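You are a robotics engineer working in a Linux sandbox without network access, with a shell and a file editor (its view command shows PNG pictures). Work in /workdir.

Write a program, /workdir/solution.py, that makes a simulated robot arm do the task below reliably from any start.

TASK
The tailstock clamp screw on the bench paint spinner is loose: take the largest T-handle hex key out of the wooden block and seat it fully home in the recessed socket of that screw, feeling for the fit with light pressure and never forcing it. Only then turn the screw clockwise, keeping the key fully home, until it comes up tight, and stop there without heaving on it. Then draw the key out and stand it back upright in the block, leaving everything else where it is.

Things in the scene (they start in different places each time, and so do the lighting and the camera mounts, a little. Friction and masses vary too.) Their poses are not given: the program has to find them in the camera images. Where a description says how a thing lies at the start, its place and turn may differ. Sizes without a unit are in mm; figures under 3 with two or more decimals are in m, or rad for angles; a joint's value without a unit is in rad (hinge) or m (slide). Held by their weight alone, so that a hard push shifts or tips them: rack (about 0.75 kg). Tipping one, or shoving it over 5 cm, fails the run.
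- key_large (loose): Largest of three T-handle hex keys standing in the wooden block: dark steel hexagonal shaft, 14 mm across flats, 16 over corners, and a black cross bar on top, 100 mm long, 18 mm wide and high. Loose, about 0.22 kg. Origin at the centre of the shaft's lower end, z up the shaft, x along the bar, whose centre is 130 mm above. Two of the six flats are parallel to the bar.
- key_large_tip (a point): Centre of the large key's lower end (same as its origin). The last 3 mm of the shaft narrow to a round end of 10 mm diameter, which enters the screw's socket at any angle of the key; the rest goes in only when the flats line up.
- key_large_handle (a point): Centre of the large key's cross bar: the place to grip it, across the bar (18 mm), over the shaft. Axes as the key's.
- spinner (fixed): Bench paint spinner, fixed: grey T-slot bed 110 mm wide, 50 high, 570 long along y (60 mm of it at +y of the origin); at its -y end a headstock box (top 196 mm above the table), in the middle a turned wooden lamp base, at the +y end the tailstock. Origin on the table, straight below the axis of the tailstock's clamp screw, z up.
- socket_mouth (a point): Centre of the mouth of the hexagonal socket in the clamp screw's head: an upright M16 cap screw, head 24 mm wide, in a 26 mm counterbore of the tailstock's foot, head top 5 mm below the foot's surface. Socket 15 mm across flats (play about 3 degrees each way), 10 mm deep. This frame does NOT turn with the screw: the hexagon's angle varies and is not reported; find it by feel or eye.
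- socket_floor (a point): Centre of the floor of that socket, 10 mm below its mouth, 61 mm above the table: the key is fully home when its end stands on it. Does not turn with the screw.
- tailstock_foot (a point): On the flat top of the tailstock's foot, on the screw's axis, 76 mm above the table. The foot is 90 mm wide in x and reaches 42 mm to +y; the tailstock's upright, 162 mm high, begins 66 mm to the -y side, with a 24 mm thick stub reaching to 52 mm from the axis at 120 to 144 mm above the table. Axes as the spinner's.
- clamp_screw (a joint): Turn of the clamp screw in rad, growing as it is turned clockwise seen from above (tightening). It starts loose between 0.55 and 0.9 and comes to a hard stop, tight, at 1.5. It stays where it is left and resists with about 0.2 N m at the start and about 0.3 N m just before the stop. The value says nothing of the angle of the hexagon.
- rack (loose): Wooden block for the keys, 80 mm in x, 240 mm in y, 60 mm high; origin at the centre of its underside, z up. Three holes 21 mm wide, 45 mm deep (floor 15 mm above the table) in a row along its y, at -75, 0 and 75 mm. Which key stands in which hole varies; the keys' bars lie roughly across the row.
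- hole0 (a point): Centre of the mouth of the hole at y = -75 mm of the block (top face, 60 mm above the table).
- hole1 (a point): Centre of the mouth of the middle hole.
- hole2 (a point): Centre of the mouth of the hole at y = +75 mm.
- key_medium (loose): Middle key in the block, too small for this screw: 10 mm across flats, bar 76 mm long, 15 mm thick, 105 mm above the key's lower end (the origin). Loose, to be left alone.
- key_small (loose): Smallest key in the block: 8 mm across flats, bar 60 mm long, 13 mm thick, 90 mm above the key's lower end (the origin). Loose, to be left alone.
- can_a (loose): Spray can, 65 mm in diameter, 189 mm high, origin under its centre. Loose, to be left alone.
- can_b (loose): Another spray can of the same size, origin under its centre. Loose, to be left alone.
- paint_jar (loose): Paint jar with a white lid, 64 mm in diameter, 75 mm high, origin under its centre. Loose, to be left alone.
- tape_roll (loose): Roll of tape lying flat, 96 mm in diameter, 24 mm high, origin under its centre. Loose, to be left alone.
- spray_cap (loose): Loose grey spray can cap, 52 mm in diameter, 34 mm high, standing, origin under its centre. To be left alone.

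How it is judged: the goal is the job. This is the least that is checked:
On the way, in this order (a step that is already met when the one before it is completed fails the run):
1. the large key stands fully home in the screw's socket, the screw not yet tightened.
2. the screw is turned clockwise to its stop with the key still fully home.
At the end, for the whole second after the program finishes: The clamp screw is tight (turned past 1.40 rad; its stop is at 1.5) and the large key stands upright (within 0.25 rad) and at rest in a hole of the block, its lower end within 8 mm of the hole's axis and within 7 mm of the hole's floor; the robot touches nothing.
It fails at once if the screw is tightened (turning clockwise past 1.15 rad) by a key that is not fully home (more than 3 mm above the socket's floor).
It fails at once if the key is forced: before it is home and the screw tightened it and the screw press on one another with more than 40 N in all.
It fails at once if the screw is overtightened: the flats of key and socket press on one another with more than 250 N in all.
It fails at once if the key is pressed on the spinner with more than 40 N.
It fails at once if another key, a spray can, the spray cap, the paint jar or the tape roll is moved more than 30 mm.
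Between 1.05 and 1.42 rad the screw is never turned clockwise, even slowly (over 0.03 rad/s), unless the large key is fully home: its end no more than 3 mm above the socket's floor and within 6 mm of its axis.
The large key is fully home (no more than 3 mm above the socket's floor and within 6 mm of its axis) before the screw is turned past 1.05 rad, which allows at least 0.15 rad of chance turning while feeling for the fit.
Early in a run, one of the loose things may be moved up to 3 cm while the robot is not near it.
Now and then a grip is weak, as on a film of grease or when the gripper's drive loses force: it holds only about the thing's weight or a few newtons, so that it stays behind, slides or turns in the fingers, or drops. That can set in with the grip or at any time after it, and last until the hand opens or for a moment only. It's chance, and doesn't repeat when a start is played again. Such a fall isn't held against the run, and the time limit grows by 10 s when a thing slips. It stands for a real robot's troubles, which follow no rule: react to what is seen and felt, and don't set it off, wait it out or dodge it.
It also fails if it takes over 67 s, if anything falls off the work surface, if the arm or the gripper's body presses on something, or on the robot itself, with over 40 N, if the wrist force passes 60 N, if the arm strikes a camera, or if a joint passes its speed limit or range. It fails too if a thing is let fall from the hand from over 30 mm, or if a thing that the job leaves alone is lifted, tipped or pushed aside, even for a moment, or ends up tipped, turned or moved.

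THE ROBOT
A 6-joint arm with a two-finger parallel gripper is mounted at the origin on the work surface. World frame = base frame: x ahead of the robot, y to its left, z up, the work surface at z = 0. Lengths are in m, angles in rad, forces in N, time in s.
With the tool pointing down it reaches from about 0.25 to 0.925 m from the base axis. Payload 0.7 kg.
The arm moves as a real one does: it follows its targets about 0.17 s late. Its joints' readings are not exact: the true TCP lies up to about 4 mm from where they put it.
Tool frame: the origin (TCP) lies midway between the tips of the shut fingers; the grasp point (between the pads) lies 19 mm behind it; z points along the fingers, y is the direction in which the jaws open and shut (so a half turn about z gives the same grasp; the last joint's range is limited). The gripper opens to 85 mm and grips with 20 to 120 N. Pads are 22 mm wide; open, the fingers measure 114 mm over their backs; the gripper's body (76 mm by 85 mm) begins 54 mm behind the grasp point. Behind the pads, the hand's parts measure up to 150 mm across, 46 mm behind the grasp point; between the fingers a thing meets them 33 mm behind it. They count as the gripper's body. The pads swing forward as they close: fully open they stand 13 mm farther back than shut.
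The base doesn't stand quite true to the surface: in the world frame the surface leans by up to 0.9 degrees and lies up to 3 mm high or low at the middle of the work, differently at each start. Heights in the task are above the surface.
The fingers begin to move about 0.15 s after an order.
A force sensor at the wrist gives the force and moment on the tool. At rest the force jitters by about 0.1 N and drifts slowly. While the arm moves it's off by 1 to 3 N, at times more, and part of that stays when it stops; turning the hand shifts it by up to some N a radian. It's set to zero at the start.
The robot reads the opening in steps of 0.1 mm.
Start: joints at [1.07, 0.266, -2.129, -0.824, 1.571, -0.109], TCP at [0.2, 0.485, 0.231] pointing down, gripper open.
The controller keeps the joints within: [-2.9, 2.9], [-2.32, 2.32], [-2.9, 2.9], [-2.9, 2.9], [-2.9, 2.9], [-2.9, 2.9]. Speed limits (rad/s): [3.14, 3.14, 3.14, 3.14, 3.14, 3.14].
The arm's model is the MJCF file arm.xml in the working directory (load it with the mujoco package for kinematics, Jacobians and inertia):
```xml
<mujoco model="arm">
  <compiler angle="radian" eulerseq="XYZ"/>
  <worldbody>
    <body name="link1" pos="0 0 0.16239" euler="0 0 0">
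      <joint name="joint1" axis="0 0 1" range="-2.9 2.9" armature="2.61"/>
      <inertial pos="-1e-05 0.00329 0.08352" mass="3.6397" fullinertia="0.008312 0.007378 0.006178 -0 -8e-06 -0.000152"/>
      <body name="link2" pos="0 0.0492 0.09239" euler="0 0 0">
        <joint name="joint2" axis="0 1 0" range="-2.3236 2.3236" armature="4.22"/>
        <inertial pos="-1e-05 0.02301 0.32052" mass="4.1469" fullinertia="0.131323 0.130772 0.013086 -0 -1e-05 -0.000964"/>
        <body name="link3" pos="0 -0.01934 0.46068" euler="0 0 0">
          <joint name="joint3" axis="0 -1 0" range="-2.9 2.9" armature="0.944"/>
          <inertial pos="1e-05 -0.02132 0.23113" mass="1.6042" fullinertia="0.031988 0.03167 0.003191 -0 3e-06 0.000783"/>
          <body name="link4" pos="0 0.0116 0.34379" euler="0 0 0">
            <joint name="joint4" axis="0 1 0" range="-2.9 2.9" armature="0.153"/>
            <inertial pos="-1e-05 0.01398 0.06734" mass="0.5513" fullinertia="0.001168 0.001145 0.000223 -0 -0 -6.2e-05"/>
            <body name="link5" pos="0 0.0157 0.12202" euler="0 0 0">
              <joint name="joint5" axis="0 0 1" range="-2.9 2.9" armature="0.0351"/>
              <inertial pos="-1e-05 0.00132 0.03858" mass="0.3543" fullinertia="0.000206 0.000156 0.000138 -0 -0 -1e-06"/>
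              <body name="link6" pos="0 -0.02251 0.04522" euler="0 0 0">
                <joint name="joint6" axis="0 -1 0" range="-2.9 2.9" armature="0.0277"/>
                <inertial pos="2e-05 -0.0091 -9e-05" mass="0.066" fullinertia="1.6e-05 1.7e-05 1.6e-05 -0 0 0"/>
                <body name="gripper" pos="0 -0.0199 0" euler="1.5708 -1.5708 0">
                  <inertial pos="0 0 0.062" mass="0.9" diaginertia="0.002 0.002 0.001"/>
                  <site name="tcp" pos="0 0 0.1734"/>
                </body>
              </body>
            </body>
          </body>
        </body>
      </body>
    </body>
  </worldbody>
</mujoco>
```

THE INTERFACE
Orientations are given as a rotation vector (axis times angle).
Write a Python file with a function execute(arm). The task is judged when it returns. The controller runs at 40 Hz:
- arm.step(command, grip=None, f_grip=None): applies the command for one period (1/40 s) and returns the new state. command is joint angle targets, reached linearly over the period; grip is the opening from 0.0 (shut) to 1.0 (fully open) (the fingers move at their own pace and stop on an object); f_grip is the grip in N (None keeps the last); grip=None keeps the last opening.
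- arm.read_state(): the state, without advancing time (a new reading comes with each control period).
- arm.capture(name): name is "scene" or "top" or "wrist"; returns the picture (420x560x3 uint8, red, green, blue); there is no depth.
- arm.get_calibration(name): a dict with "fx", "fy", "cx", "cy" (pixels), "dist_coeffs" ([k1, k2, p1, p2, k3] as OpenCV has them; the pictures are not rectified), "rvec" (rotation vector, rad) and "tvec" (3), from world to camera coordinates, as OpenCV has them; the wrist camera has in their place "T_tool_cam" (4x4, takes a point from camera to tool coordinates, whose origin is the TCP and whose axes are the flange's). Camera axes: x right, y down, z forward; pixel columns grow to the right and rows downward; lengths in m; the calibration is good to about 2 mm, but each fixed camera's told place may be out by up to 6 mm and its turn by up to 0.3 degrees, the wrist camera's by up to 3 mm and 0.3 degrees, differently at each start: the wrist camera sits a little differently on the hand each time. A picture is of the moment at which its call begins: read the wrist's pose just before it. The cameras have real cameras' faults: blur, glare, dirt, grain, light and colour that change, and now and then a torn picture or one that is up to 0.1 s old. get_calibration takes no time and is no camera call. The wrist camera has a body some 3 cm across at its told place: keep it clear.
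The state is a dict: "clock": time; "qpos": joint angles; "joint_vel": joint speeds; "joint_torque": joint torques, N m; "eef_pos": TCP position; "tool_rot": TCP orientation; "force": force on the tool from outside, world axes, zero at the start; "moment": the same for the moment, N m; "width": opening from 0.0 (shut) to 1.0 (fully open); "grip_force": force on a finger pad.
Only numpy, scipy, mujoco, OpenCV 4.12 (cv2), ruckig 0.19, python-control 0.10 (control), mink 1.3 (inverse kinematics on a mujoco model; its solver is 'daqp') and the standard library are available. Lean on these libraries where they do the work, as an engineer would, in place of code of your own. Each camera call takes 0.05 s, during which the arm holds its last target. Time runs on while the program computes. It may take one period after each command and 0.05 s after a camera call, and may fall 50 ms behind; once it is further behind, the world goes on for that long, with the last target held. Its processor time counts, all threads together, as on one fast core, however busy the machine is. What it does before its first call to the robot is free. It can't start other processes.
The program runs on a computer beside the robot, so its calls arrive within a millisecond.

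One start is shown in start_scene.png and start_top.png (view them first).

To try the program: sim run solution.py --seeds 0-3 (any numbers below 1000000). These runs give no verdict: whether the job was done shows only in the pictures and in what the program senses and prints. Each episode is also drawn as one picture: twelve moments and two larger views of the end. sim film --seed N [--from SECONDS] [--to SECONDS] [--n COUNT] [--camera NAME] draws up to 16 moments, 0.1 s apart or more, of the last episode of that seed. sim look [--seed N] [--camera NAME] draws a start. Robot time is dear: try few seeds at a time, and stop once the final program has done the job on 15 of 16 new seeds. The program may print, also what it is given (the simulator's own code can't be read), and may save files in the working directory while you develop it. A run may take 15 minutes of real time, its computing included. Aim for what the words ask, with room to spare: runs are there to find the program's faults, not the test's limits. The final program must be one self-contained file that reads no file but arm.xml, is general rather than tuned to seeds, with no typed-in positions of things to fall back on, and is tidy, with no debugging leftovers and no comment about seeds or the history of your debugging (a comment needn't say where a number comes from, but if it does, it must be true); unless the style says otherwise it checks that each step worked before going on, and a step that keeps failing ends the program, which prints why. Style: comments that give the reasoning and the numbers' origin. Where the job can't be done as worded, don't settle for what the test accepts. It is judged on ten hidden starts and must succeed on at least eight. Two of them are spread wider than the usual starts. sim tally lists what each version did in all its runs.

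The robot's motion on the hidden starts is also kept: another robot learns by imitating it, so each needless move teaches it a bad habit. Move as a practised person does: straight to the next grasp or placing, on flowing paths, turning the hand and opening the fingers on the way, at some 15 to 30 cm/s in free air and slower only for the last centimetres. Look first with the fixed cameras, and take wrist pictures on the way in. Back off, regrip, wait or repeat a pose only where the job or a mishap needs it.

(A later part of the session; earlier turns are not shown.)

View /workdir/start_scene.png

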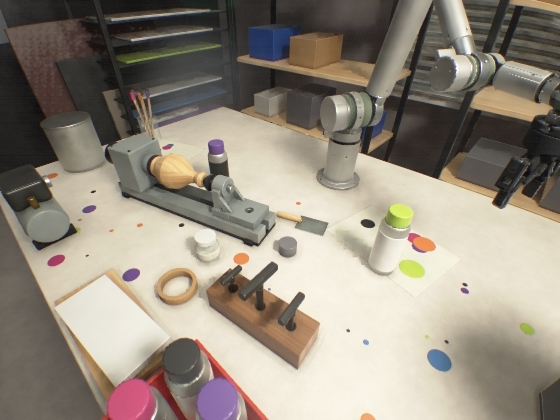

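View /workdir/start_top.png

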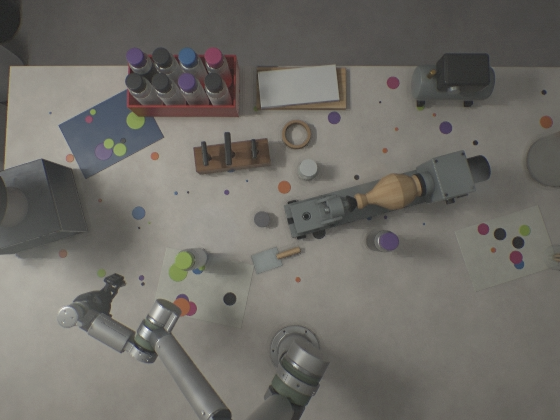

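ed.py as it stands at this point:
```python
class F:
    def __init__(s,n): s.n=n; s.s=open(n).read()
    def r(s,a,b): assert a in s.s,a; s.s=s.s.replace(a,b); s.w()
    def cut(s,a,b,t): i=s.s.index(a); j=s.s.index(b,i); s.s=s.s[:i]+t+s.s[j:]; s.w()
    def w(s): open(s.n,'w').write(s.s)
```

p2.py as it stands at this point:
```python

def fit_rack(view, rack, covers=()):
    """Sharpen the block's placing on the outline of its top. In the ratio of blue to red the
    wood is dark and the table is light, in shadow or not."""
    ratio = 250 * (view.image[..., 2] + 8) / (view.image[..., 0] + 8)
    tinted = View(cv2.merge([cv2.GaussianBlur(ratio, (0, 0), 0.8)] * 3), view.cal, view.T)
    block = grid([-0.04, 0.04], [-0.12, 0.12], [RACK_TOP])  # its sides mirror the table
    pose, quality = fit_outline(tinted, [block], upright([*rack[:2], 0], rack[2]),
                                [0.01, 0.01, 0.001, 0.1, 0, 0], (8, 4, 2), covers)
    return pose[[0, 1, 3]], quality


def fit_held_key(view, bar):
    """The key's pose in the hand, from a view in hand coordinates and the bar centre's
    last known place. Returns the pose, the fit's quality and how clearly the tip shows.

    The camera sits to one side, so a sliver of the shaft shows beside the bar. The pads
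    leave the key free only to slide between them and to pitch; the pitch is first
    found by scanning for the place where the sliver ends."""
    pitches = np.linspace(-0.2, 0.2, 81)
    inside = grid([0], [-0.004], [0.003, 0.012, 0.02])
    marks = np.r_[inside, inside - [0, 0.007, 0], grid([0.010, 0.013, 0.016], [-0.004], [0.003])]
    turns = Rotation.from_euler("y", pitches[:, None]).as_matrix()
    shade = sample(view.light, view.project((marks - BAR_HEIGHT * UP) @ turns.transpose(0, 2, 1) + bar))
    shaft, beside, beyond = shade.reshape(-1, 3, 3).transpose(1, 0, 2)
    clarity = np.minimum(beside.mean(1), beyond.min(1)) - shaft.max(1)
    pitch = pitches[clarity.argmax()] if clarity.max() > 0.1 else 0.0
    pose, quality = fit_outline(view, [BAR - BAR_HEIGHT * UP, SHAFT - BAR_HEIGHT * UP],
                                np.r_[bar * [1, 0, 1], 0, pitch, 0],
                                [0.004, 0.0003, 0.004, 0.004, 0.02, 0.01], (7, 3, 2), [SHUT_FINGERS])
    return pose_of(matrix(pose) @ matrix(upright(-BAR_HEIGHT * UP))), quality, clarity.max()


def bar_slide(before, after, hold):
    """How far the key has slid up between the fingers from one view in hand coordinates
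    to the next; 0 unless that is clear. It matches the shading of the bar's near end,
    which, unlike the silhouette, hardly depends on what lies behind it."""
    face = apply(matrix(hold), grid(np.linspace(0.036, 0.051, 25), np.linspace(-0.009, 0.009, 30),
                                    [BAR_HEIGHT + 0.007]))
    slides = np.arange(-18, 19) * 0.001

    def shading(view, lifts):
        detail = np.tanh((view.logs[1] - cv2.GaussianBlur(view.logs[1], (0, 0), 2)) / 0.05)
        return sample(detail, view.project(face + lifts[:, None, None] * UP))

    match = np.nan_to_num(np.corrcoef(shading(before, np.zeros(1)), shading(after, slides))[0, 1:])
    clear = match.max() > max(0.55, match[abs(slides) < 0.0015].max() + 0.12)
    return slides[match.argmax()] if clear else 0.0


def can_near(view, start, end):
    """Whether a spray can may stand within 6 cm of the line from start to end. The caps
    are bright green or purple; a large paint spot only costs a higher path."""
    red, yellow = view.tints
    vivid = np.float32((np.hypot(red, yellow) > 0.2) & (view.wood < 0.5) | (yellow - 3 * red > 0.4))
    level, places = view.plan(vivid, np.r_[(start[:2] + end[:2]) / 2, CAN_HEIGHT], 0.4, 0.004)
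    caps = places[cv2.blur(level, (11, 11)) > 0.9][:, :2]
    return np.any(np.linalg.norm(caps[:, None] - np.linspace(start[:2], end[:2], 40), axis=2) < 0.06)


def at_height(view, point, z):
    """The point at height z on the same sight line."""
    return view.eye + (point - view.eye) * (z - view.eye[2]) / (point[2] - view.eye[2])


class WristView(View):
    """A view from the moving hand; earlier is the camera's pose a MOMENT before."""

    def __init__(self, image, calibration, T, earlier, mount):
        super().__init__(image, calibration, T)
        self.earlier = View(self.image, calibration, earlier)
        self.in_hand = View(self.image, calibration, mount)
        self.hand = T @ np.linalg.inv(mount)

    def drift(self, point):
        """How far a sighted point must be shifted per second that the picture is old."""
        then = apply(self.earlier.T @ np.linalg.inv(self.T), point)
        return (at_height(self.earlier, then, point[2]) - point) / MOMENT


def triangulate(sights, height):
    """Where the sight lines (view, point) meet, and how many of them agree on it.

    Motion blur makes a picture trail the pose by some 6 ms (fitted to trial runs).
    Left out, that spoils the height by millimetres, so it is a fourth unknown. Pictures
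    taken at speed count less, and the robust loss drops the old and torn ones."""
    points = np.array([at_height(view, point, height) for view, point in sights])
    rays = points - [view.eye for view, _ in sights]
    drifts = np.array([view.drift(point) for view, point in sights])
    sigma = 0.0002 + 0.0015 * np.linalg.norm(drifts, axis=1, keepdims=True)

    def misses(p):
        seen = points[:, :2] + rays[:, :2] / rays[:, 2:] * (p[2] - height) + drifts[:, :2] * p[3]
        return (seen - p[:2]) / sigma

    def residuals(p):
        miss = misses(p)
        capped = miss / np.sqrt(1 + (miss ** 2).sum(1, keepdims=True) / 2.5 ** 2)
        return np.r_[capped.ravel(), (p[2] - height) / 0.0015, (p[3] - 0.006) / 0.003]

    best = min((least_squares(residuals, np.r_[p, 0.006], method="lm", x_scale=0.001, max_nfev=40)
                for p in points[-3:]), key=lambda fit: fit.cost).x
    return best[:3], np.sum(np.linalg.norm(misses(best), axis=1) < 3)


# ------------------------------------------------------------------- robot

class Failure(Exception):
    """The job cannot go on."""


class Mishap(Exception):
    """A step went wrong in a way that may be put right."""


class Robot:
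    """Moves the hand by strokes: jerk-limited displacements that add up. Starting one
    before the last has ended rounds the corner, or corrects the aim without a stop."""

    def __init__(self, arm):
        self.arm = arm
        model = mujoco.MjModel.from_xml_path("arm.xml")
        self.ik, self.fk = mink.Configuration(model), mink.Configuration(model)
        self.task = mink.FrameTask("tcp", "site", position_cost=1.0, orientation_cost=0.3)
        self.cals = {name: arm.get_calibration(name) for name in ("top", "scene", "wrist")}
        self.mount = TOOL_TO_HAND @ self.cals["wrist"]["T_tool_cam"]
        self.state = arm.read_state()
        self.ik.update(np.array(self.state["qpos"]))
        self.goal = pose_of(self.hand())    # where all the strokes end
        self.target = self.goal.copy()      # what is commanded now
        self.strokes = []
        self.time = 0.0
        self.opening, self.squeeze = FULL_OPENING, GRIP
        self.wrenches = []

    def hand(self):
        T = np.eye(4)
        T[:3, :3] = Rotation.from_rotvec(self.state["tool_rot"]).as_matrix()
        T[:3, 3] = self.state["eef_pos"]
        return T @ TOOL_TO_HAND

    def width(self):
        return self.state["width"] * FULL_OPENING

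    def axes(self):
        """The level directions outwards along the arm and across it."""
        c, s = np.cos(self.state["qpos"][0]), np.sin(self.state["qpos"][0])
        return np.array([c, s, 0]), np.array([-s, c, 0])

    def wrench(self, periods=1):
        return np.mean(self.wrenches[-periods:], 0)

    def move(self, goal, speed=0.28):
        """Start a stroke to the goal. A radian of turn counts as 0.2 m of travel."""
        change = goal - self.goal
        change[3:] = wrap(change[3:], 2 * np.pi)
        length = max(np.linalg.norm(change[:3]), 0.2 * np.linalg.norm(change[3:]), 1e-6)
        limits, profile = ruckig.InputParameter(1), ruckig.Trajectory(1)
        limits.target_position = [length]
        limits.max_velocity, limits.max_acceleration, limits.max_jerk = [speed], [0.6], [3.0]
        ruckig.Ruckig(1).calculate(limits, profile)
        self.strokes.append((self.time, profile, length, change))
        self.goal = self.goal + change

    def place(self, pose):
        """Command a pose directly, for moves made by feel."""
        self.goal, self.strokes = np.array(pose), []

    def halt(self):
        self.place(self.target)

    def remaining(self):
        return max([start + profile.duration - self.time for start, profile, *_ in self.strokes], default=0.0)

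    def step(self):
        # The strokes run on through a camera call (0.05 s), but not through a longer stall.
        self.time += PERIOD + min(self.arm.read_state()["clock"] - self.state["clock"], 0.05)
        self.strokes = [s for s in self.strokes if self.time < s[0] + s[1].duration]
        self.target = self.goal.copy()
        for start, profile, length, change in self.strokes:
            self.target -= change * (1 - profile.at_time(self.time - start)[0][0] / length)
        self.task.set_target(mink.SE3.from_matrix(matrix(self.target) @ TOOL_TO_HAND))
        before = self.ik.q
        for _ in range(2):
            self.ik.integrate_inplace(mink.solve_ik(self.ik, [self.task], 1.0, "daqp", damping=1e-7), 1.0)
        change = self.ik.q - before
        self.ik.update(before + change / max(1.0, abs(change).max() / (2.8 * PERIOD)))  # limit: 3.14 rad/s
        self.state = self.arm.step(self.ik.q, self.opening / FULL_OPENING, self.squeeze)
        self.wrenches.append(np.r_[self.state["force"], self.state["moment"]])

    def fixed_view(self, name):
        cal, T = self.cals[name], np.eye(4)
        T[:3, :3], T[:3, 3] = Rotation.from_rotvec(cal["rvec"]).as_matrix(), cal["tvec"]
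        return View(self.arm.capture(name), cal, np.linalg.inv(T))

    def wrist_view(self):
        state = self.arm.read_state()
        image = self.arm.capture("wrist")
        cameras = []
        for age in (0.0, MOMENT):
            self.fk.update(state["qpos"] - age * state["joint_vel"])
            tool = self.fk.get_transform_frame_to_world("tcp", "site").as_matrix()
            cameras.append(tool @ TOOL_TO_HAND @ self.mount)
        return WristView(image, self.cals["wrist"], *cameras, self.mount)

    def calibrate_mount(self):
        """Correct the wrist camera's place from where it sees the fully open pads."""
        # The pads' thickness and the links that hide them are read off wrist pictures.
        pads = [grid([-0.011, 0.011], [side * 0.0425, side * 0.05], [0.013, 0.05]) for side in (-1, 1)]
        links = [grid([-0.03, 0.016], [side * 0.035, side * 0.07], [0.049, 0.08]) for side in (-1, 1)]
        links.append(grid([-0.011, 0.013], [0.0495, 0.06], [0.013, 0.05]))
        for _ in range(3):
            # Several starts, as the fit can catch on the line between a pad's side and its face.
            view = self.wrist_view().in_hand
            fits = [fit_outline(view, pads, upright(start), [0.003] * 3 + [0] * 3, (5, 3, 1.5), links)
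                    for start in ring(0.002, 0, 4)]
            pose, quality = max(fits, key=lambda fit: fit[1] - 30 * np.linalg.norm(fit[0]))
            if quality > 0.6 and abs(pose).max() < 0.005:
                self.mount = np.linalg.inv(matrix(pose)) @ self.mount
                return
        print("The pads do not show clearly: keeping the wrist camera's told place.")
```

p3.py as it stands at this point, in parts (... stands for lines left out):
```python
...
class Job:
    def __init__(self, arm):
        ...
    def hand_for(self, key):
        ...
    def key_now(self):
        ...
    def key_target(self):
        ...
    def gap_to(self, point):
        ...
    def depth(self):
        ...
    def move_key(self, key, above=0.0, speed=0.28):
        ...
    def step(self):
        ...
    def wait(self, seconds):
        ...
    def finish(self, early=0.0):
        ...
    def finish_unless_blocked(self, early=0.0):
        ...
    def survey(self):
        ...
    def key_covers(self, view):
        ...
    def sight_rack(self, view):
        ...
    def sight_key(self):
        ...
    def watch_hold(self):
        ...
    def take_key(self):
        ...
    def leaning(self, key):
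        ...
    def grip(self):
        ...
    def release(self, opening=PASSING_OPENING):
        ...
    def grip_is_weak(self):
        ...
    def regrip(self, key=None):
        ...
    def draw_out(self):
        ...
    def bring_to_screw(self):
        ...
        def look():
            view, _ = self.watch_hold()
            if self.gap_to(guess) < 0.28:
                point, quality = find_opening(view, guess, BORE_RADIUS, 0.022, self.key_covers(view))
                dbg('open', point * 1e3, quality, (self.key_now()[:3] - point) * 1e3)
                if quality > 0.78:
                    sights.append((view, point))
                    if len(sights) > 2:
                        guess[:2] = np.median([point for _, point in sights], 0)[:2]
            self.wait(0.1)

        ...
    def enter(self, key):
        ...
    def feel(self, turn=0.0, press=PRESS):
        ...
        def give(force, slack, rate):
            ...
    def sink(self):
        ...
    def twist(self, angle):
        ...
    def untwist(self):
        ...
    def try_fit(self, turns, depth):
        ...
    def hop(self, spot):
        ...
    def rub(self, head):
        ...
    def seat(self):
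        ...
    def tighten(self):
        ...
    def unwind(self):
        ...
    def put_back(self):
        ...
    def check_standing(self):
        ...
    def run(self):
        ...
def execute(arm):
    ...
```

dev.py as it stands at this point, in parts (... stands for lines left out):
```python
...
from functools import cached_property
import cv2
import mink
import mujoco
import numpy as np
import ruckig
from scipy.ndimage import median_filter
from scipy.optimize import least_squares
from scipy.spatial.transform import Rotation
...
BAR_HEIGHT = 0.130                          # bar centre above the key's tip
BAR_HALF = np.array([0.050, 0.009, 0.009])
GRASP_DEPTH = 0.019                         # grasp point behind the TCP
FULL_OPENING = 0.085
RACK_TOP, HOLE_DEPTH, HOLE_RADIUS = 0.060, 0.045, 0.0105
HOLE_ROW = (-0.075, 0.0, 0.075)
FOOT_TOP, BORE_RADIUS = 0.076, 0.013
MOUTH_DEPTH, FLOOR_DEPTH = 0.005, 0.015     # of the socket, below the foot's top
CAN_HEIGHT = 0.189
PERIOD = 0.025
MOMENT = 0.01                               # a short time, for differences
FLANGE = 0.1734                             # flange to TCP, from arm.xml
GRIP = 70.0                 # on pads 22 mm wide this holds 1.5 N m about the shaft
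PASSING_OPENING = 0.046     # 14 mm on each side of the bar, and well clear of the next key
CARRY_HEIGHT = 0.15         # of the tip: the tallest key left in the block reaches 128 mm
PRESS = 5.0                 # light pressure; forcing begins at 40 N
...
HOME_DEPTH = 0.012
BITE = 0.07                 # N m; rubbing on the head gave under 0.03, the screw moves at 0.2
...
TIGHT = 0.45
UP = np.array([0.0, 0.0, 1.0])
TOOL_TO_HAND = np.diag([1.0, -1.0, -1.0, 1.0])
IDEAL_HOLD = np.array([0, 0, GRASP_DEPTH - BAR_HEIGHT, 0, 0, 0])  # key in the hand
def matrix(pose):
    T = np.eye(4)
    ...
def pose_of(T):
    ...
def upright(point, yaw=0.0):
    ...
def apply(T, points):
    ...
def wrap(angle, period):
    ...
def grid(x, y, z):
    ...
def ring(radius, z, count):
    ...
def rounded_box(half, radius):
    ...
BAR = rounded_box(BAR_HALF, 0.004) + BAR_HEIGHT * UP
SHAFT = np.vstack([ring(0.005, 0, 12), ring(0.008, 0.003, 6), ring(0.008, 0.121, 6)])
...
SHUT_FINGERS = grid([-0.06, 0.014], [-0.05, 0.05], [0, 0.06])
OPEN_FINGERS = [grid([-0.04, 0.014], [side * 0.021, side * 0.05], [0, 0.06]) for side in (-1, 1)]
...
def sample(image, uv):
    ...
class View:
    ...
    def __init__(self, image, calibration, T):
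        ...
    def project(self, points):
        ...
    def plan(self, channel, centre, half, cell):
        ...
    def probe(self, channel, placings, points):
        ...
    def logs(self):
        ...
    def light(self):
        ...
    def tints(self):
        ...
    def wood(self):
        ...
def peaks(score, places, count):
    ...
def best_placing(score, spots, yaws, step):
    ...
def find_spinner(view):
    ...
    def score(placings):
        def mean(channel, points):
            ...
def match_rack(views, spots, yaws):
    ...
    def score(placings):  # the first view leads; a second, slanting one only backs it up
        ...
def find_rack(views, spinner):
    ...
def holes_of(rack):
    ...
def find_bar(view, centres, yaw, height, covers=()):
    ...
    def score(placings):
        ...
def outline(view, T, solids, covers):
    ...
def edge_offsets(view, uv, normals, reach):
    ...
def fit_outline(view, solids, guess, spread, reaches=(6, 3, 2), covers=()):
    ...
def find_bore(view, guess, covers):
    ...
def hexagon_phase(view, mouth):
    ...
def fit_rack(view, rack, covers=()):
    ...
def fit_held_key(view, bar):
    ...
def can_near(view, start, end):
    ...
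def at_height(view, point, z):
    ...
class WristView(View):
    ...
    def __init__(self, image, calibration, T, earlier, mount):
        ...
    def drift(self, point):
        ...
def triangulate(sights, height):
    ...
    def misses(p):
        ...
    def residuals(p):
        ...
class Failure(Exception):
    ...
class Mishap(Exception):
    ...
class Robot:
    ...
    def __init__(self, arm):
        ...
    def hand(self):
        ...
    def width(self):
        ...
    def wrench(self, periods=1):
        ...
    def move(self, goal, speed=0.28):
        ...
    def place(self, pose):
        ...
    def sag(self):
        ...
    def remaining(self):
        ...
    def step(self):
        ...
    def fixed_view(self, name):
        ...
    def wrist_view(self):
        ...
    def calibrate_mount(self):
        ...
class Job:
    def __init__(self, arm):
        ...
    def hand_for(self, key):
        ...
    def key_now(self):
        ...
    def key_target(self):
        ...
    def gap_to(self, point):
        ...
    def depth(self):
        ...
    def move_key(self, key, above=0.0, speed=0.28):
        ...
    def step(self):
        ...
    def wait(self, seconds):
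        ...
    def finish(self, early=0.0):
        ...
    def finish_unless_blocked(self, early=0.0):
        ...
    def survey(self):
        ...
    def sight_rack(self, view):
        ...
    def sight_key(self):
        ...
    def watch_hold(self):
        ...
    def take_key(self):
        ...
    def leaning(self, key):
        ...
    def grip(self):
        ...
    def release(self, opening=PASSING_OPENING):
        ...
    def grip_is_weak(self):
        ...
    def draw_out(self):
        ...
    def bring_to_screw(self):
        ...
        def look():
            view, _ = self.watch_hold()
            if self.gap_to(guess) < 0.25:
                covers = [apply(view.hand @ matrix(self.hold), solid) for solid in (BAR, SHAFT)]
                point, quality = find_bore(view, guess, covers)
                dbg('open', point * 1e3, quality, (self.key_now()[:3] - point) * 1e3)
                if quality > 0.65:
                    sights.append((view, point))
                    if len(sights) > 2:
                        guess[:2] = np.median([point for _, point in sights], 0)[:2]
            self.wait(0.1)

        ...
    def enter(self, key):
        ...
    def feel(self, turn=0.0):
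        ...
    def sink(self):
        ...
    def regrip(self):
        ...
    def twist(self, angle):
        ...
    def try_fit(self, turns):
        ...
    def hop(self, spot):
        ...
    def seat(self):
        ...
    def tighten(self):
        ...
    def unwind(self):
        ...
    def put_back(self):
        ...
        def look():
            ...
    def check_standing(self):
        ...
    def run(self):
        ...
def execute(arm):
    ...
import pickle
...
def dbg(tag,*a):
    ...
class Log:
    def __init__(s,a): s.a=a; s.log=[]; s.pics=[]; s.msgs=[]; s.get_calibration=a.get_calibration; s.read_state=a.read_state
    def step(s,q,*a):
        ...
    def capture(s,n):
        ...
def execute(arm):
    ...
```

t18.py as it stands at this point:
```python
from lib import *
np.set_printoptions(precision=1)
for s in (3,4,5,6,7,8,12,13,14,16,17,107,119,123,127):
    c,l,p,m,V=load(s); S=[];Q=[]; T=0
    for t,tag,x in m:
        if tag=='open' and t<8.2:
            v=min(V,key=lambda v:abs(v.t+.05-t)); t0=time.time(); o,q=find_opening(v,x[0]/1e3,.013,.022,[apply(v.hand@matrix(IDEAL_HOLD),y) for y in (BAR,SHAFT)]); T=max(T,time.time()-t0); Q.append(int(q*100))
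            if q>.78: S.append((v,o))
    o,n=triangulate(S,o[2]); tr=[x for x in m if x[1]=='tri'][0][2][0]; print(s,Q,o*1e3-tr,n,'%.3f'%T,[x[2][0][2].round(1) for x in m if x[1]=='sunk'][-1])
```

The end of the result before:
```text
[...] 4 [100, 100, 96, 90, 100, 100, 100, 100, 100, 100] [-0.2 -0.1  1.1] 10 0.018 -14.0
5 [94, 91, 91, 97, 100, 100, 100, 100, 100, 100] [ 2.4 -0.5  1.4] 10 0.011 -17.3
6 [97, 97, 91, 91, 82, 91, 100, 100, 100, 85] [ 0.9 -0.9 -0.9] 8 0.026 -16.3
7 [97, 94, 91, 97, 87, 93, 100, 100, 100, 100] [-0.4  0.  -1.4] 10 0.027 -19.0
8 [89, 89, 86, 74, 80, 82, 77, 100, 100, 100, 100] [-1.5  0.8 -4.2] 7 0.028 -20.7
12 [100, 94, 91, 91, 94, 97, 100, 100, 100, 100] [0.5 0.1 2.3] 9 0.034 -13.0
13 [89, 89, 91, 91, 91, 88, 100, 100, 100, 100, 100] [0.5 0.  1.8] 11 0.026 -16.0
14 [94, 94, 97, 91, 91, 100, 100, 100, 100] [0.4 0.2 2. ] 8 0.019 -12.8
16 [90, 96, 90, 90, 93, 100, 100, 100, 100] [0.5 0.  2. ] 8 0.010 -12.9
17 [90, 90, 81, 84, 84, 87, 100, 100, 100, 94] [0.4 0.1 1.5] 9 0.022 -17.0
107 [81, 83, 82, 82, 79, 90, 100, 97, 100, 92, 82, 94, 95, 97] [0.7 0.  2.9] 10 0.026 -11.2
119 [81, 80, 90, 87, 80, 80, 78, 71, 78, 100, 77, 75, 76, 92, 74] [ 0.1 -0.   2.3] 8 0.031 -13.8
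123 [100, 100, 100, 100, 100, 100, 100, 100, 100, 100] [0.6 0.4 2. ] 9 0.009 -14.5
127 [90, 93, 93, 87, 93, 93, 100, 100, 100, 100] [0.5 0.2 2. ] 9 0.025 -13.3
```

```bash
cd /workdir; python - <<'E'
from ed import F
f=F('p1.py'); f.r("(1.5, 1.5), covers))","(1.5, 1), covers))")
f=F('p2.py')
f.r("(view, point) meet","(view, point, quality) meet")
f.r("for view, point in sights","for view, point, _ in sights"); f.r("for view, _ in sights","for view, *_ in sights")
f.r("axis=1, keepdims=True)\n\n    def misses","axis=1, keepdims=True)\n    sigma += [[0.005 * (1 - quality)] for *_, quality in sights]\n\n    def misses")
f.r('''Pictures
    taken at speed count less, and the robust loss drops the old and torn ones.''','''Pictures
    taken at speed and poor fits count less; the capped loss drops old and torn ones.''')
f=F('p3.py')
f.r("if quality > 0.78:","if quality > 0.65:"); f.r("sights.append((view, point))","sights.append((view, point, quality))")
f.r("for _, point in sights","for _, point, _ in sights"); f.r("for view, point in sights","for view, point, _ in sights")
E
sed -i 's/if q>.78: S.append((v,o))/if q>.65: S.append((v,o,q))/' t18.py; python t18.py
cat > build.sh <<'E'
cat p1.py p2.py p3.py | grep -v '^ *dbg(' > solution.py
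E
sh build.sh; awk 'length>110' solution.py; sed -n '1,75p;/^# -* robot/,$p' solution.py
```

```text
3 [100, 100, 97, 94, 100, 97, 100, 100, 100, 100, 100] [ 0.9 -0.2  1.4] 9 0.017 -14.8
4 [100, 100, 100, 93, 100, 100, 100, 100, 100, 100] [-0.2 -0.1  1. ] 10 0.017 -14.0
5 [94, 94, 97, 100, 91, 100, 100, 100, 100, 100] [ 2.4 -0.5  1.4] 10 0.011 -17.3
6 [97, 91, 91, 94, 91, 97, 100, 100, 97, 82] [ 0.9 -0.9 -1. ] 9 0.020 -16.3
7 [100, 97, 91, 97, 87, 96, 100, 100, 100, 100] [-0.4  0.1 -1.4] 10 0.029 -19.0
8 [92, 92, 88, 74, 82, 88, 80, 100, 100, 100, 100] [-1.5  0.8 -4.3] 8 0.020 -20.7
12 [100, 94, 94, 91, 94, 94, 100, 100, 100, 100] [0.5 0.  2. ] 10 0.020 -13.0
13 [94, 92, 94, 94, 91, 97, 100, 100, 100, 100, 100] [0.4 0.  2. ] 11 0.019 -16.0
14 [100, 97, 97, 94, 91, 100, 100, 100, 100] [0.4 0.2 2. ] 9 0.013 -12.8
16 [93, 100, 96, 96, 93, 100, 100, 100, 100] [0.4 0.  1.7] 8 0.013 -12.9
17 [90, 90, 84, 87, 87, 90, 100, 100, 100, 94] [0.4 0.1 1.9] 9 0.027 -17.0
107 [84, 83, 86, 82, 88, 90, 100, 97, 100, 92, 82, 89, 95, 97] [ 0.4 -0.1  1.5] 13 0.028 -11.2
119 [89, 91, 90, 90, 83, 83, 84, 65, 81, 100, 80, 80, 86, 97, 84] [-0.  -0.   1.8] 15 0.029 -13.8
123 [100, 100, 100, 100, 100, 100, 100, 100, 100, 100] [0.5 0.3 2. ] 9 0.014 -14.5
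127 [90, 96, 96, 90, 96, 96, 100, 100, 100, 100] [0.5 0.3 2.2] 9 0.012 -13.3
    body = np.r_[grid([-0.04, 0.04], [-0.08, -0.11, -0.14, -0.17], [0.05]), grid([0], [-0.42, -0.47], [0.196])]
        self.aim[2] += give(wrench[2], 3 * PRESS, 0.001) - 0.008 * np.clip(1 - wrench[2] / press, 0, 1) * PERIOD
"""Tighten the paint spinner's clamp screw with the largest T-handle hex key.

The top camera finds the block and the screw to about a centimetre. The wrist
camera refines each of them on the way in and measures how the key sits in the
hand. Key tip and socket are seen by that same camera, so the errors of its
mount and of the joint readings largely cancel. The rest is done by feel.

Units are m, rad, N and s. A pose is [x, y, z, yaw, pitch, roll]. The hand frame
is the tool frame turned half a turn about x, so a hand pointing down has no
pitch or roll; the wrist camera is on its +x side. The key frame is the task's.
"""
from functools import cached_property

import cv2
import mink
import mujoco
import numpy as np
import ruckig
from scipy.ndimage import median_filter
from scipy.optimize import least_squares
from scipy.spatial.transform import Rotation

cv2.setNumThreads(1)  # every thread's processor time is charged

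# Sizes from the task description.
BAR_HEIGHT = 0.130                          # bar centre above the key's tip
BAR_HALF = np.array([0.050, 0.009, 0.009])
GRASP_DEPTH = 0.019                         # grasp point behind the TCP
FULL_OPENING = 0.085
RACK_TOP, HOLE_DEPTH, HOLE_RADIUS = 0.060, 0.045, 0.0105
HOLE_ROW = (-0.075, 0.0, 0.075)
FOOT_TOP, BORE_RADIUS = 0.076, 0.013
MOUTH_DEPTH, FLOOR_DEPTH = 0.005, 0.015     # of the socket, below the foot's top
CAN_HEIGHT = 0.189
PERIOD = 0.025
MOMENT = 0.01                               # a short time, for differences
FLANGE = 0.1734                             # flange to TCP, from arm.xml
WRIST = 0.2158                              # joint 5's axis to TCP, likewise

GRIP = 70.0                 # on pads 22 mm wide this holds 1.5 N m about the shaft
PASSING_OPENING = 0.046     # 14 mm on each side of the bar, and well clear of the next key
CARRY_HEIGHT = 0.15         # of the tip: the tallest key left in the block reaches 128 mm
PRESS = 5.0                 # light pressure; forcing begins at 40 N
# Depths of the tip below the foot's top: 5 mm on the screw's head, up to 8 mm with only
# the taper in, 15 mm home. The cameras give depth to about 2 mm, so the line is drawn between.
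HOME_DEPTH = 0.0115
BITE = 0.07                 # N m; rubbing on the head gave under 0.03, the screw moves at 0.2
# The screw runs at up to 0.3 N m. The 250 N allowed on the flats, at a lever of about
# 3.5 mm, make 0.9 N m. TIGHT lies nearer the first, leaving room for the arm's lag.
TIGHT = 0.45

UP = np.array([0.0, 0.0, 1.0])
TOOL_TO_HAND = np.diag([1.0, -1.0, -1.0, 1.0])
IDEAL_HOLD = np.array([0, 0, GRASP_DEPTH - BAR_HEIGHT, 0, 0, 0])  # key in the hand


# ---------------------------------------------------------------- geometry

def matrix(pose):
    T = np.eye(4)
    T[:3, :3] = Rotation.from_euler("ZYX", pose[3:]).as_matrix()
    T[:3, 3] = pose[:3]
    return T


def pose_of(T):
    return np.r_[T[:3, 3], Rotation.from_matrix(T[:3, :3]).as_euler("ZYX")]


def upright(point, yaw=0.0):
    return np.r_[point, yaw, 0.0, 0.0]


def apply(T, points):
    return np.asarray(points) @ T[:3, :3].T + T[:3, 3]
# ------------------------------------------------------------------- robot

class Failure(Exception):
    """The job cannot go on."""


class Mishap(Exception):
    """A step went wrong in a way that may be put right."""


class Robot:
    """Moves the hand by strokes: jerk-limited displacements that add up. Starting one
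    before the last has ended rounds the corner, or corrects the aim without a stop."""

    def __init__(self, arm):
        self.arm = arm
        model = mujoco.MjModel.from_xml_path("arm.xml")
        self.ik, self.fk = mink.Configuration(model), mink.Configuration(model)
        self.task = mink.FrameTask("tcp", "site", position_cost=1.0, orientation_cost=0.3)
        self.cals = {name: arm.get_calibration(name) for name in ("top", "scene", "wrist")}
        self.mount = TOOL_TO_HAND @ self.cals["wrist"]["T_tool_cam"]
        self.state = arm.read_state()
        self.ik.update(np.array(self.state["qpos"]))
        self.goal = pose_of(self.hand())    # where all the strokes end
        self.target = self.goal.copy()      # what is commanded now
        self.strokes = []
        self.time = 0.0
        self.opening, self.squeeze = FULL_OPENING, GRIP
        self.wrenches = []

    def hand(self):
        T = np.eye(4)
        T[:3, :3] = Rotation.from_rotvec(self.state["tool_rot"]).as_matrix()
        T[:3, 3] = self.state["eef_pos"]
        return T @ TOOL_TO_HAND

    def width(self):
        return self.state["width"] * FULL_OPENING

    def axes(self):
        """The level directions outwards along the arm and across it."""
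        c, s = np.cos(self.state["qpos"][0]), np.sin(self.state["qpos"][0])
        return np.array([c, s, 0]), np.array([-s, c, 0])

    def wrench(self, periods=1):
        return np.mean(self.wrenches[-periods:], 0)

    def move(self, goal, speed=0.28):
        """Start a stroke to the goal. A radian of turn counts as 0.2 m of travel."""
        change = goal - self.goal
        change[3:] = wrap(change[3:], 2 * np.pi)
        length = max(np.linalg.norm(change[:3]), 0.2 * np.linalg.norm(change[3:]), 1e-6)
        limits, profile = ruckig.InputParameter(1), ruckig.Trajectory(1)
        limits.target_position = [length]
        limits.max_velocity, limits.max_acceleration, limits.max_jerk = [speed], [0.6], [3.0]
        ruckig.Ruckig(1).calculate(limits, profile)
        self.strokes.append((self.time, profile, length, change))
        self.goal = self.goal + change

    def place(self, pose):
        """Command a pose directly, for moves made by feel."""
        self.goal, self.strokes = np.array(pose), []

    def halt(self):
        self.place(self.target)

    def remaining(self):
        return max([start + profile.duration - self.time for start, profile, *_ in self.strokes], default=0.0)

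    def step(self):
        # The strokes run on through a camera call (0.05 s), but not through a longer stall.
        self.time += PERIOD + min(self.arm.read_state()["clock"] - self.state["clock"], 0.05)
        self.strokes = [s for s in self.strokes if self.time < s[0] + s[1].duration]
        self.target = self.goal.copy()
        for start, profile, length, change in self.strokes:
            self.target -= change * (1 - profile.at_time(self.time - start)[0][0] / length)
        self.task.set_target(mink.SE3.from_matrix(matrix(self.target) @ TOOL_TO_HAND))
        before = self.ik.q
        for _ in range(2):
            self.ik.integrate_inplace(mink.solve_ik(self.ik, [self.task], 1.0, "daqp", damping=1e-7), 1.0)
        change = self.ik.q - before
        self.ik.update(before + change / max(1.0, abs(change).max() / (2.8 * PERIOD)))  # limit: 3.14 rad/s
        self.state = self.arm.step(self.ik.q, self.opening / FULL_OPENING, self.squeeze)
        self.wrenches.append(np.r_[self.state["force"], self.state["moment"]])

    def fixed_view(self, name):
        cal, T = self.cals[name], np.eye(4)
        T[:3, :3], T[:3, 3] = Rotation.from_rotvec(cal["rvec"]).as_matrix(), cal["tvec"]
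        return View(self.arm.capture(name), cal, np.linalg.inv(T))

    def wrist_view(self):
        state = self.arm.read_state()
        image = self.arm.capture("wrist")
        cameras = []
        for age in (0.0, MOMENT):
            self.fk.update(state["qpos"] - age * state["joint_vel"])
            tool = self.fk.get_transform_frame_to_world("tcp", "site").as_matrix()
            cameras.append(tool @ TOOL_TO_HAND @ self.mount)
        return WristView(image, self.cals["wrist"], *cameras, self.mount)

    def calibrate_mount(self):
        """Correct the wrist camera's place from where it sees the fully open pads."""
        # The pads' thickness and the links that hide them are read off wrist pictures.
        pads = [grid([-0.011, 0.011], [side * 0.0425, side * 0.05], [0.013, 0.05]) for side in (-1, 1)]
        links = [grid([-0.03, 0.016], [side * 0.035, side * 0.07], [0.049, 0.08]) for side in (-1, 1)]
        links.append(grid([-0.011, 0.013], [0.0495, 0.06], [0.013, 0.05]))
        for _ in range(3):
            # Several starts, as the fit can catch on the line between a pad's side and its face.
            view = self.wrist_view().in_hand
            fits = [fit_outline(view, pads, upright(start), [0.003] * 3 + [0] * 3, (5, 3, 1.5), links)
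                    for start in ring(0.002, 0, 4)]
            pose, quality = max(fits, key=lambda fit: fit[1] - 30 * np.linalg.norm(fit[0]))
            if quality > 0.6 and abs(pose).max() < 0.005:
                self.mount = np.linalg.inv(matrix(pose)) @ self.mount
                return
        print("The pads do not show clearly: keeping the wrist camera's told place.")


# --------------------------------------------------------------------- job

class Job:
    def __init__(self, arm):
        self.robot = Robot(arm)
        self.rack = None        # the block's placing (x, y, yaw)
        self.slot = None        # which of its holes is the large key's
        self.rest = None        # the key's pose when upright in the middle of that hole
        self.bore = None        # centre of the counterbore, on the foot's top
        self.key = None         # the key's pose when last seen standing free
        self.cruise = CARRY_HEIGHT
        self.hold = IDEAL_HOLD  # the key's pose in the hand
        self.holds = []         # its measurements with the tip in plain sight
        self.held_view = None   # a picture of the key at that pose
        self.aim = None         # the key's commanded pose while moving by feel
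        self.swing = 0.0        # how far its tip is swung across the arm from there
        self.tare = np.zeros(6)  # the wrench with the key hanging free
        self.turned = 0.0       # how far the screw has been tightened
        self.holding = self.at_screw = self.tight = False

    # ---- moving the key

    def hand_for(self, key):
        return pose_of(matrix(key) @ np.linalg.inv(matrix(self.hold)))

    def key_now(self):
        return pose_of(self.robot.hand() @ matrix(self.hold))

    def key_target(self):
        return pose_of(matrix(self.robot.target) @ matrix(self.hold))

    def gap_to(self, point):
        return np.linalg.norm(self.key_now()[:2] - point[:2])

    def depth(self):
        return self.bore[2] - self.key_now()[2]

    def move_key(self, key, above=0.0, speed=0.28):
        self.robot.move(self.hand_for(key + upright(above * UP)), speed)

    def step(self):
        self.robot.step()
        if self.holding and self.robot.width() < 0.008:
            self.holding, self.at_screw = False, self.gap_to(self.bore) < 0.03
            self.robot.halt()
            if not self.at_screw and self.gap_to(self.rest) > 0.05:
                raise Failure("the key slipped out on the way and fell; a lying key cannot be taken up")
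            raise Mishap("the key slipped out of the fingers")
        if self.holding and self.grip_is_weak():
            self.holds = []

    def wait(self, seconds):
        for _ in range(round(seconds / PERIOD)):
            self.step()

    def finish(self, early=0.0):
        while self.robot.remaining() > early:
            self.step()

    def finish_unless_blocked(self, early=0.0):
        """Finish a move downwards; stop and return False if something is in the way.
        5 N stands clear of the sensor's 1 to 3 N of error in motion."""
        free = self.robot.wrench(8)[2]
        while self.robot.remaining() > early:
            self.step()
            if self.robot.wrench(2)[2] - free > 5:
                self.robot.place(pose_of(self.robot.hand()))
                self.step()
                return False
        return True

    # ---- looking

    def survey(self):
        """Find the screw, the block and the large key with the fixed cameras."""
        self.robot.calibrate_mount()
        for _ in range(4):
            views = top, scene = [self.robot.fixed_view(name) for name in ("top", "scene")]
            spinner, spinner_score = find_spinner(top, scene)
            if spinner_score < 1.1:  # right finds scored 1.3 (in glare) to 2.2 in trials
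                spinner, spinner_score = find_spinner(scene, top)
            rack, rack_score = find_rack(views, spinner)
            if spinner_score >= 1.1 and rack_score > 0.3:
                self.rack, _ = fit_rack(top, rack)
                floor = RACK_TOP - HOLE_DEPTH
                bar, _ = find_bar(top, holes_of(self.rack), self.rack[2], floor + BAR_HEIGHT)
                self.key = upright([*bar[:2], floor], wrap(bar[2], np.pi))
                self.bore = np.r_[spinner[:2], FOOT_TOP]
                if can_near(top, self.key, self.bore):
                    self.cruise = CAN_HEIGHT + 0.025
                return
        raise Failure("the fixed cameras do not show the spinner and the block")

    def key_covers(self, view):
        return [apply(view.hand @ matrix(self.hold), solid) for solid in (BAR, SHAFT) if self.holding]

    def sight_rack(self, view):
        """Find the block afresh, as it may have been moved by 3 cm since it was last seen."""
        covers = [apply(view.hand, SHUT_FINGERS), *self.key_covers(view)]
        steps = np.arange(-3, 4) * 0.012
        found, _ = match_rack([view], self.rack[:2] + grid(steps, steps, [0])[:, :2],
                              self.rack[2] + np.array([-0.15, 0, 0.15]))
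        rack, quality = max((fit_rack(view, guess, covers) for guess in (self.rack, found)),
                            key=lambda fit: fit[1])
< truncated lines 315-497 >
...gap_to(guess) < 0.28:
                point, quality = find_opening(view, guess, BORE_RADIUS, 0.022, self.key_covers(view))
                if quality > 0.65:
                    sights.append((view, point, quality))
                    if len(sights) > 2:
                        guess[:2] = np.median([point for _, point, _ in sights], 0)[:2]
            self.wait(0.1)

        self.move_key(short, self.cruise - short[2])
        glide = 0.15 if self.cruise == CARRY_HEIGHT else 0.08
        while self.gap_to(short) > min(glide, *map(self.gap_to, holes_of(self.rack))):
            look()
        self.move_key(short, 0.022, speed=0.1)
        while robot.remaining() > 0.4:
            look()
        self.move_key(short + upright(0.02 * way), 0.016, speed=0.03)
        for count in range(1, 13):
            look()
            sharp = [view for view, point, _ in sights if np.linalg.norm(view.drift(point)) < 0.07]
            if count >= 3 and len(sharp) >= 3:
                seen, agreeing = triangulate(sights, guess[2])
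                if agreeing >= 3:
                    break
        else:
            raise Mishap("the wrist camera does not show the screw clearly")
        # By touch the foot lay about 1 mm lower than by eye, on average over trial runs.
        self.bore = at_height(sights[-1][0], seen, seen[2] - 0.001)
        # The key's corners lie along its bar, so the bar should point at a corner of the socket.
        phase = sum(hexagon_phase(view, at_height(view, point, self.bore[2]) - MOUTH_DEPTH * UP)
                    for view, point, _ in sights[-4:])
        yaw += wrap(np.angle(phase) / 6 - yaw, np.pi / 3)
        self.at_screw = True
        # Aim a hair inwards: a tip that lands on the head skids outwards under pressure.
        entry = upright(self.bore - 0.0004 * robot.axes()[0], yaw)
        self.move_key(entry, 0.008, speed=0.2)
        self.finish(0.25)
        self.held_view = self.watch_hold()[0].in_hand  # in the light it will be pressed in
        self.enter(entry)

    def enter(self, key):
        """Ease down to a pose just short of contact, and go over to moving by feel."""
        self.move_key(key, speed=0.02)
        self.finish_unless_blocked(0.1)
        self.tare = np.median(self.robot.wrenches[-20:], 0)
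        self.aim, self.swing = np.r_[key[:2], self.key_target()[2], key[3:]], 0.0

    def feel(self, turn=0.0, press=PRESS):
        """One period of pressing lightly, turning at the given rate and yielding sideways.
        Returns the wrench on the key."""
        wrench = self.robot.wrench(2) - self.tare
        outwards, across = self.robot.axes()
        # The moments, over the lever from wrist to tip, give the side force more finely
        # than the force readings do.
        side = np.cross(UP, wrench[3:]) / (FLANGE - self.hold[2])

        def give(force, slack, rate):
            return np.clip(rate * (force - np.clip(force, -slack, slack)), -0.005, 0.005) * PERIOD

        # The big joints stick for some mm on reversing, so chasing small forces with them
        # only makes larger ones. Across the arm the light joint 5 can yield alone. Along it,
        # pressing makes a side force of its own: a quarter of the pressure in trials.
        self.swing += give(side @ across, 0.6, 0.002)
        self.aim[:3] += outwards * give(side @ outwards + 0.25 * wrench[2],
                                        1.5 if self.depth() < HOME_DEPTH else 6.0, 0.001)
        # At 8 mm/s the arm's lag leaves 1.4 mm of travel at contact, which makes about 9 N.
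        self.aim[2] += give(wrench[2], 3 * PRESS, 0.001) - 0.008 * np.clip(1 - wrench[2] / press, 0, 1) * PERIOD
        self.aim[3] += turn * PERIOD
        hand = matrix(self.hand_for(self.aim))
        tilt = Rotation.from_rotvec(outwards * self.swing / (WRIST - self.hold[2])).as_matrix()
        hand[:3, :3], hand[:3, 3] = tilt @ hand[:3, :3], hand[:3, 3] + WRIST * (UP - tilt @ UP)
        self.robot.place(pose_of(hand))
        self.step()
        return self.robot.wrench() - self.tare

    def sink(self):
        """Press lightly until the key has come to rest; returns its depth. A key that
        slides up between the fingers seems to sink too, so its place there is watched."""
        depths, watched, loose = [], self.depth(), False
        for _ in range(320):
            pressed = self.feel()[2] > 0.7 * PRESS
            depths.append(self.depth())
            at_rest = pressed and len(depths) > 6 and abs(depths[-1] - depths[-7]) < 0.00015
            supported = self.robot.wrench(8)[2] - self.tare[2] > 1.2  # half the key's weight
            loose |= self.grip_is_weak()
            if supported and depths[-1] > watched + 0.001:
                if self.watch_hold()[1]:
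                    loose, self.aim[2] = True, self.key_target()[2]
                watched = self.depth()
            if at_rest and not loose:
                return self.depth()
            # A bar that has slid down is first pushed back to the middle of the pads.
            if loose and supported and (at_rest or self.hold[2] > IDEAL_HOLD[2]):
                self.regrip(self.key_now() if self.depth() > HOME_DEPTH else None)
                depths, watched, loose = [], self.depth(), False
            if self.depth() > FLOOR_DEPTH + 0.014:
                break
        raise Mishap("the key does not come to rest under light pressure")

    def twist(self, angle):
        """Turn gently under light pressure, until the key drops or the flats catch.
        Returns whether they caught; the turn is far too weak to move the screw."""
        start, depth, sense = self.key_now()[3], self.depth(), np.sign(angle)
        for _ in range(round(abs(angle) / 0.25 / PERIOD) + 20):
            caught = -sense * self.feel(0.25 * sense)[5] > BITE
            if caught or self.depth() > depth + 0.002 or sense * (self.key_now()[3] - start) > abs(angle):
                break
        return caught

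    def untwist(self):
        """Take back the turn still owed by the arm's lag and, if the flats are touching,
        half the play."""
        torque = self.robot.wrench(2)[5] - self.tare[5]
        self.aim[3] = self.key_now()[3] + 0.05 * np.sign(torque) * (abs(torque) > BITE / 2)

    def try_fit(self, turns, depth):
        """From rest at the given depth, twist by each of the turns until the key is home.
        That takes flats that catch clockwise on a key that has sunk as far as it will with
        no torque on it, either to the floor's depth or, should the cameras have misjudged
        that, so far that the flats caught the other way too."""
        turns, caught_loosening = list(turns), False
        for _ in range(len(turns) + 4):
            if depth > HOME_DEPTH or caught_loosening:
                if self.twist(-0.3) and abs(self.depth() - depth) < 0.001:
                    self.bore[2] += FLOOR_DEPTH - depth  # now known by touch
                    return True
                self.untwist()
            if self.depth() < depth + 0.001:
                if not turns:
                    break
                angle, start = turns.pop(0), self.key_now()[3]
                caught = self.twist(angle)
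                self.untwist()
                caught_loosening = caught and angle > 0
                if caught and angle < 0:
                    turns.insert(0, 0.25)
                elif self.depth() > depth + 0.0015:  # it dropped, perhaps only into the mouth
                    turns[:0] = [angle - (self.key_now()[3] - start), 0.25]
            depth = self.sink()
        return False

    def hop(self, spot):
        """Lift the tip off the screw's head and bring it down towards another spot."""
        self.move_key(self.key_target(), 0.008, speed=0.04)
        self.finish(0.1)
        self.move_key(spot, 0.007, speed=0.1)
        self.finish()
        self.enter(spot + upright(0.003 * UP))

    def rub(self, head):
        """Rub the tip to and fro on the screw's head until it dips into the mouth. As the
        pressure grows the arm bends and the tip creeps about 2 mm outwards, so the strokes
        cover a patch. Returns whether it dipped, and the head's depth as far as it is known."""
        for _ in range(120):
            if self.feel(press=1.5)[2] > 1.0 or self.depth() > head + 0.0015:
                break
        head = min(head, self.depth())
        for phase in np.linspace(0, 1, 110):
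            if self.depth() > head + 0.0015:
                self.swing = (self.key_now() - self.aim)[:3] @ self.robot.axes()[1]
                return True, head
            self.swing = 0.004 * np.sin(4 * np.pi * phase)
            self.feel(press=2 + 1.2 * PRESS * phase)
        return False, head

    def seat(self):
        """Usually the key slides straight home. In trials the tip snagged on the head
        when about 1 mm off; then rub for the mouth, and twist there to find the flats:
        a little each way, then through a whole sixth of a turn, the loosening way."""
        yaw, head = self.aim[3], self.sink()
        if head > MOUTH_DEPTH + 0.0035 and self.try_fit((0.15, -0.3), head):
            return
        for shift in (None, -0.002, -0.0045, 0.001):
            if shift:
                self.hop(upright(self.bore + shift * self.robot.axes()[0] - head * UP, yaw))
            dipped, head = self.rub(head)
            if dipped and self.try_fit((0.15, -0.3, 1.15), self.sink()):
                return
        raise Mishap("the key does not go home in the socket")

    # ---- turning the screw

    def tighten(self):
        """Turn clockwise, pressing the key home, until the torque climbs at the stop."""
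        home, torques = self.depth(), []
        while self.turned < 1.5:  # at most 0.95 rad are needed
            before = self.key_now()[3]
            # The stop is at least 0.6 rad away. Meeting it at 0.2 rad/s overshoots by under 0.1 N m.
            torques.append(self.feel(-np.interp(self.turned, [0.35, 0.48], [0.5, 0.2]))[5])
            self.turned += before - self.key_now()[3]
            if self.grip_is_weak() or abs(self.depth() - home) > 0.0012:
                self.untwist()
                if self.grip_is_weak() | self.watch_hold()[1]:
                    self.regrip(self.key_now())
                return
            # A stiff screw raises the bar a little, so that running friction is not taken for the stop.
            if torques[-1] > np.clip(np.median(torques[-24:]) + 0.13, TIGHT, TIGHT + 0.15):
                self.unwind()
                if self.turned < 0.35:
                    raise Mishap("the screw binds long before its stop")
                self.tight = True
                return
        self.unwind()
        raise Mishap("the screw does not come up tight")

    def unwind(self):
        """Take the torque off: 0.08 rad undoes the wind-up and about half the play."""
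        self.aim[3] = self.key_now()[3] + 0.08
        for _ in range(8):
            self.feel()

    # ---- putting it back

    def put_back(self):
        robot = self.robot
        self.holds = []  # the work may have shifted the key
        self.draw_out()
        self.at_screw = False
        origin = self.rest[:2].copy()
        self.move_key(self.rest, self.cruise - self.rest[2])
        racks, mouths, lined_up = [], [], 0
        for _ in range(40):
            view, _ = self.watch_hold()
            gap = self.gap_to(self.rest)
            if gap < 0.16 and len(racks) < 3 and (rack := self.sight_rack(view)) is not None:
                racks.append(rack)
                self.rack = np.median(racks, 0)
            # The block's outline tells which hole it is; the hole's own rim places it better.
            # Between 12 and 60 mm short of it, the bar is in the way.
            mouth = np.r_[holes_of(self.rack)[self.slot, :2], self.rest[2] + HOLE_DEPTH]
            if racks and not 0.012 < gap < 0.06:
                point, quality = find_opening(view, mouth, HOLE_RADIUS, 0.008, self.key_covers(view))
                if quality > 0.8:
                    mouths.append(point)
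            if len(racks) == 3:
                # If the block has stayed put, where the key came from is as good a guide.
                seen = np.median([mouth, *mouths[-4:]], 0)[:2]
                self.rest[:2] = (seen + origin) / 2 if np.linalg.norm(seen - origin) < 0.007 else seen
                lined_up += self.gap_to(self.rest) < 0.025
                self.move_key(self.rest, HOLE_DEPTH + 0.012 if lined_up else self.cruise - self.rest[2], 0.15)
            if lined_up == 5:
                break
            self.wait(0.1)
        else:
            raise Mishap("the wrist camera does not show the block")
        self.move_key(self.rest, 0.004, speed=0.05)
        self.tare = robot.wrench(8)
        self.finish_unless_blocked(0.1)
        self.aim, self.swing = self.key_target(), 0.0
        # Let go once the hole's floor takes the key's weight (2.2 N).
        for _ in range(80):
            if self.feel()[2] > 2.5 or self.key_now()[2] < self.rest[2] - 0.009:
                break
        if self.key_now()[2] > self.rest[2] + 0.015:
            raise Mishap("the key did not go into its hole")
        self.release()
        self.key = self.rest.copy()

    def check_standing(self):
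        """Lift the hand clear, looking on the way that the key stands down in its hole."""
        self.hold = IDEAL_HOLD
        self.robot.opening = PASSING_OPENING
        self.move_key(self.rest, 0.07, speed=0.2)
        self.finish()
        for _ in range(4):
            self.wait(0.1)
            key = self.sight_key()
            if key is not None and abs(key[2] - self.rest[2]) < 0.01:
                return
        raise Failure("the screw is tight, but the key is not seen standing in its hole")

    def run(self):
        """Do whatever is still to be done. After a mishap with the key in the hand, it
        first goes back to the block, from where the job can begin again or be left."""
        self.survey()
        for _ in range(4):
            try:
                if self.holding:
                    self.put_back()
                if self.at_screw or not self.tight:
                    self.take_key()
                    if not self.at_screw:
                        self.bring_to_screw()
                    for _ in range(3):
                        if not self.tight:
                            self.seat()
                            self.tighten()
                    if not self.tight:
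                        raise Mishap("the grip keeps giving way")
                    self.put_back()
                self.check_standing()
                return
            except Mishap as mishap:
                print("Mishap:", mishap)
        raise Failure("too many mishaps")


def execute(arm):
    try:
        Job(arm).run()
        print("Done: the screw is tight and the key stands in the block.")
    except Failure as failure:
        print("Stopped:", failure)
```

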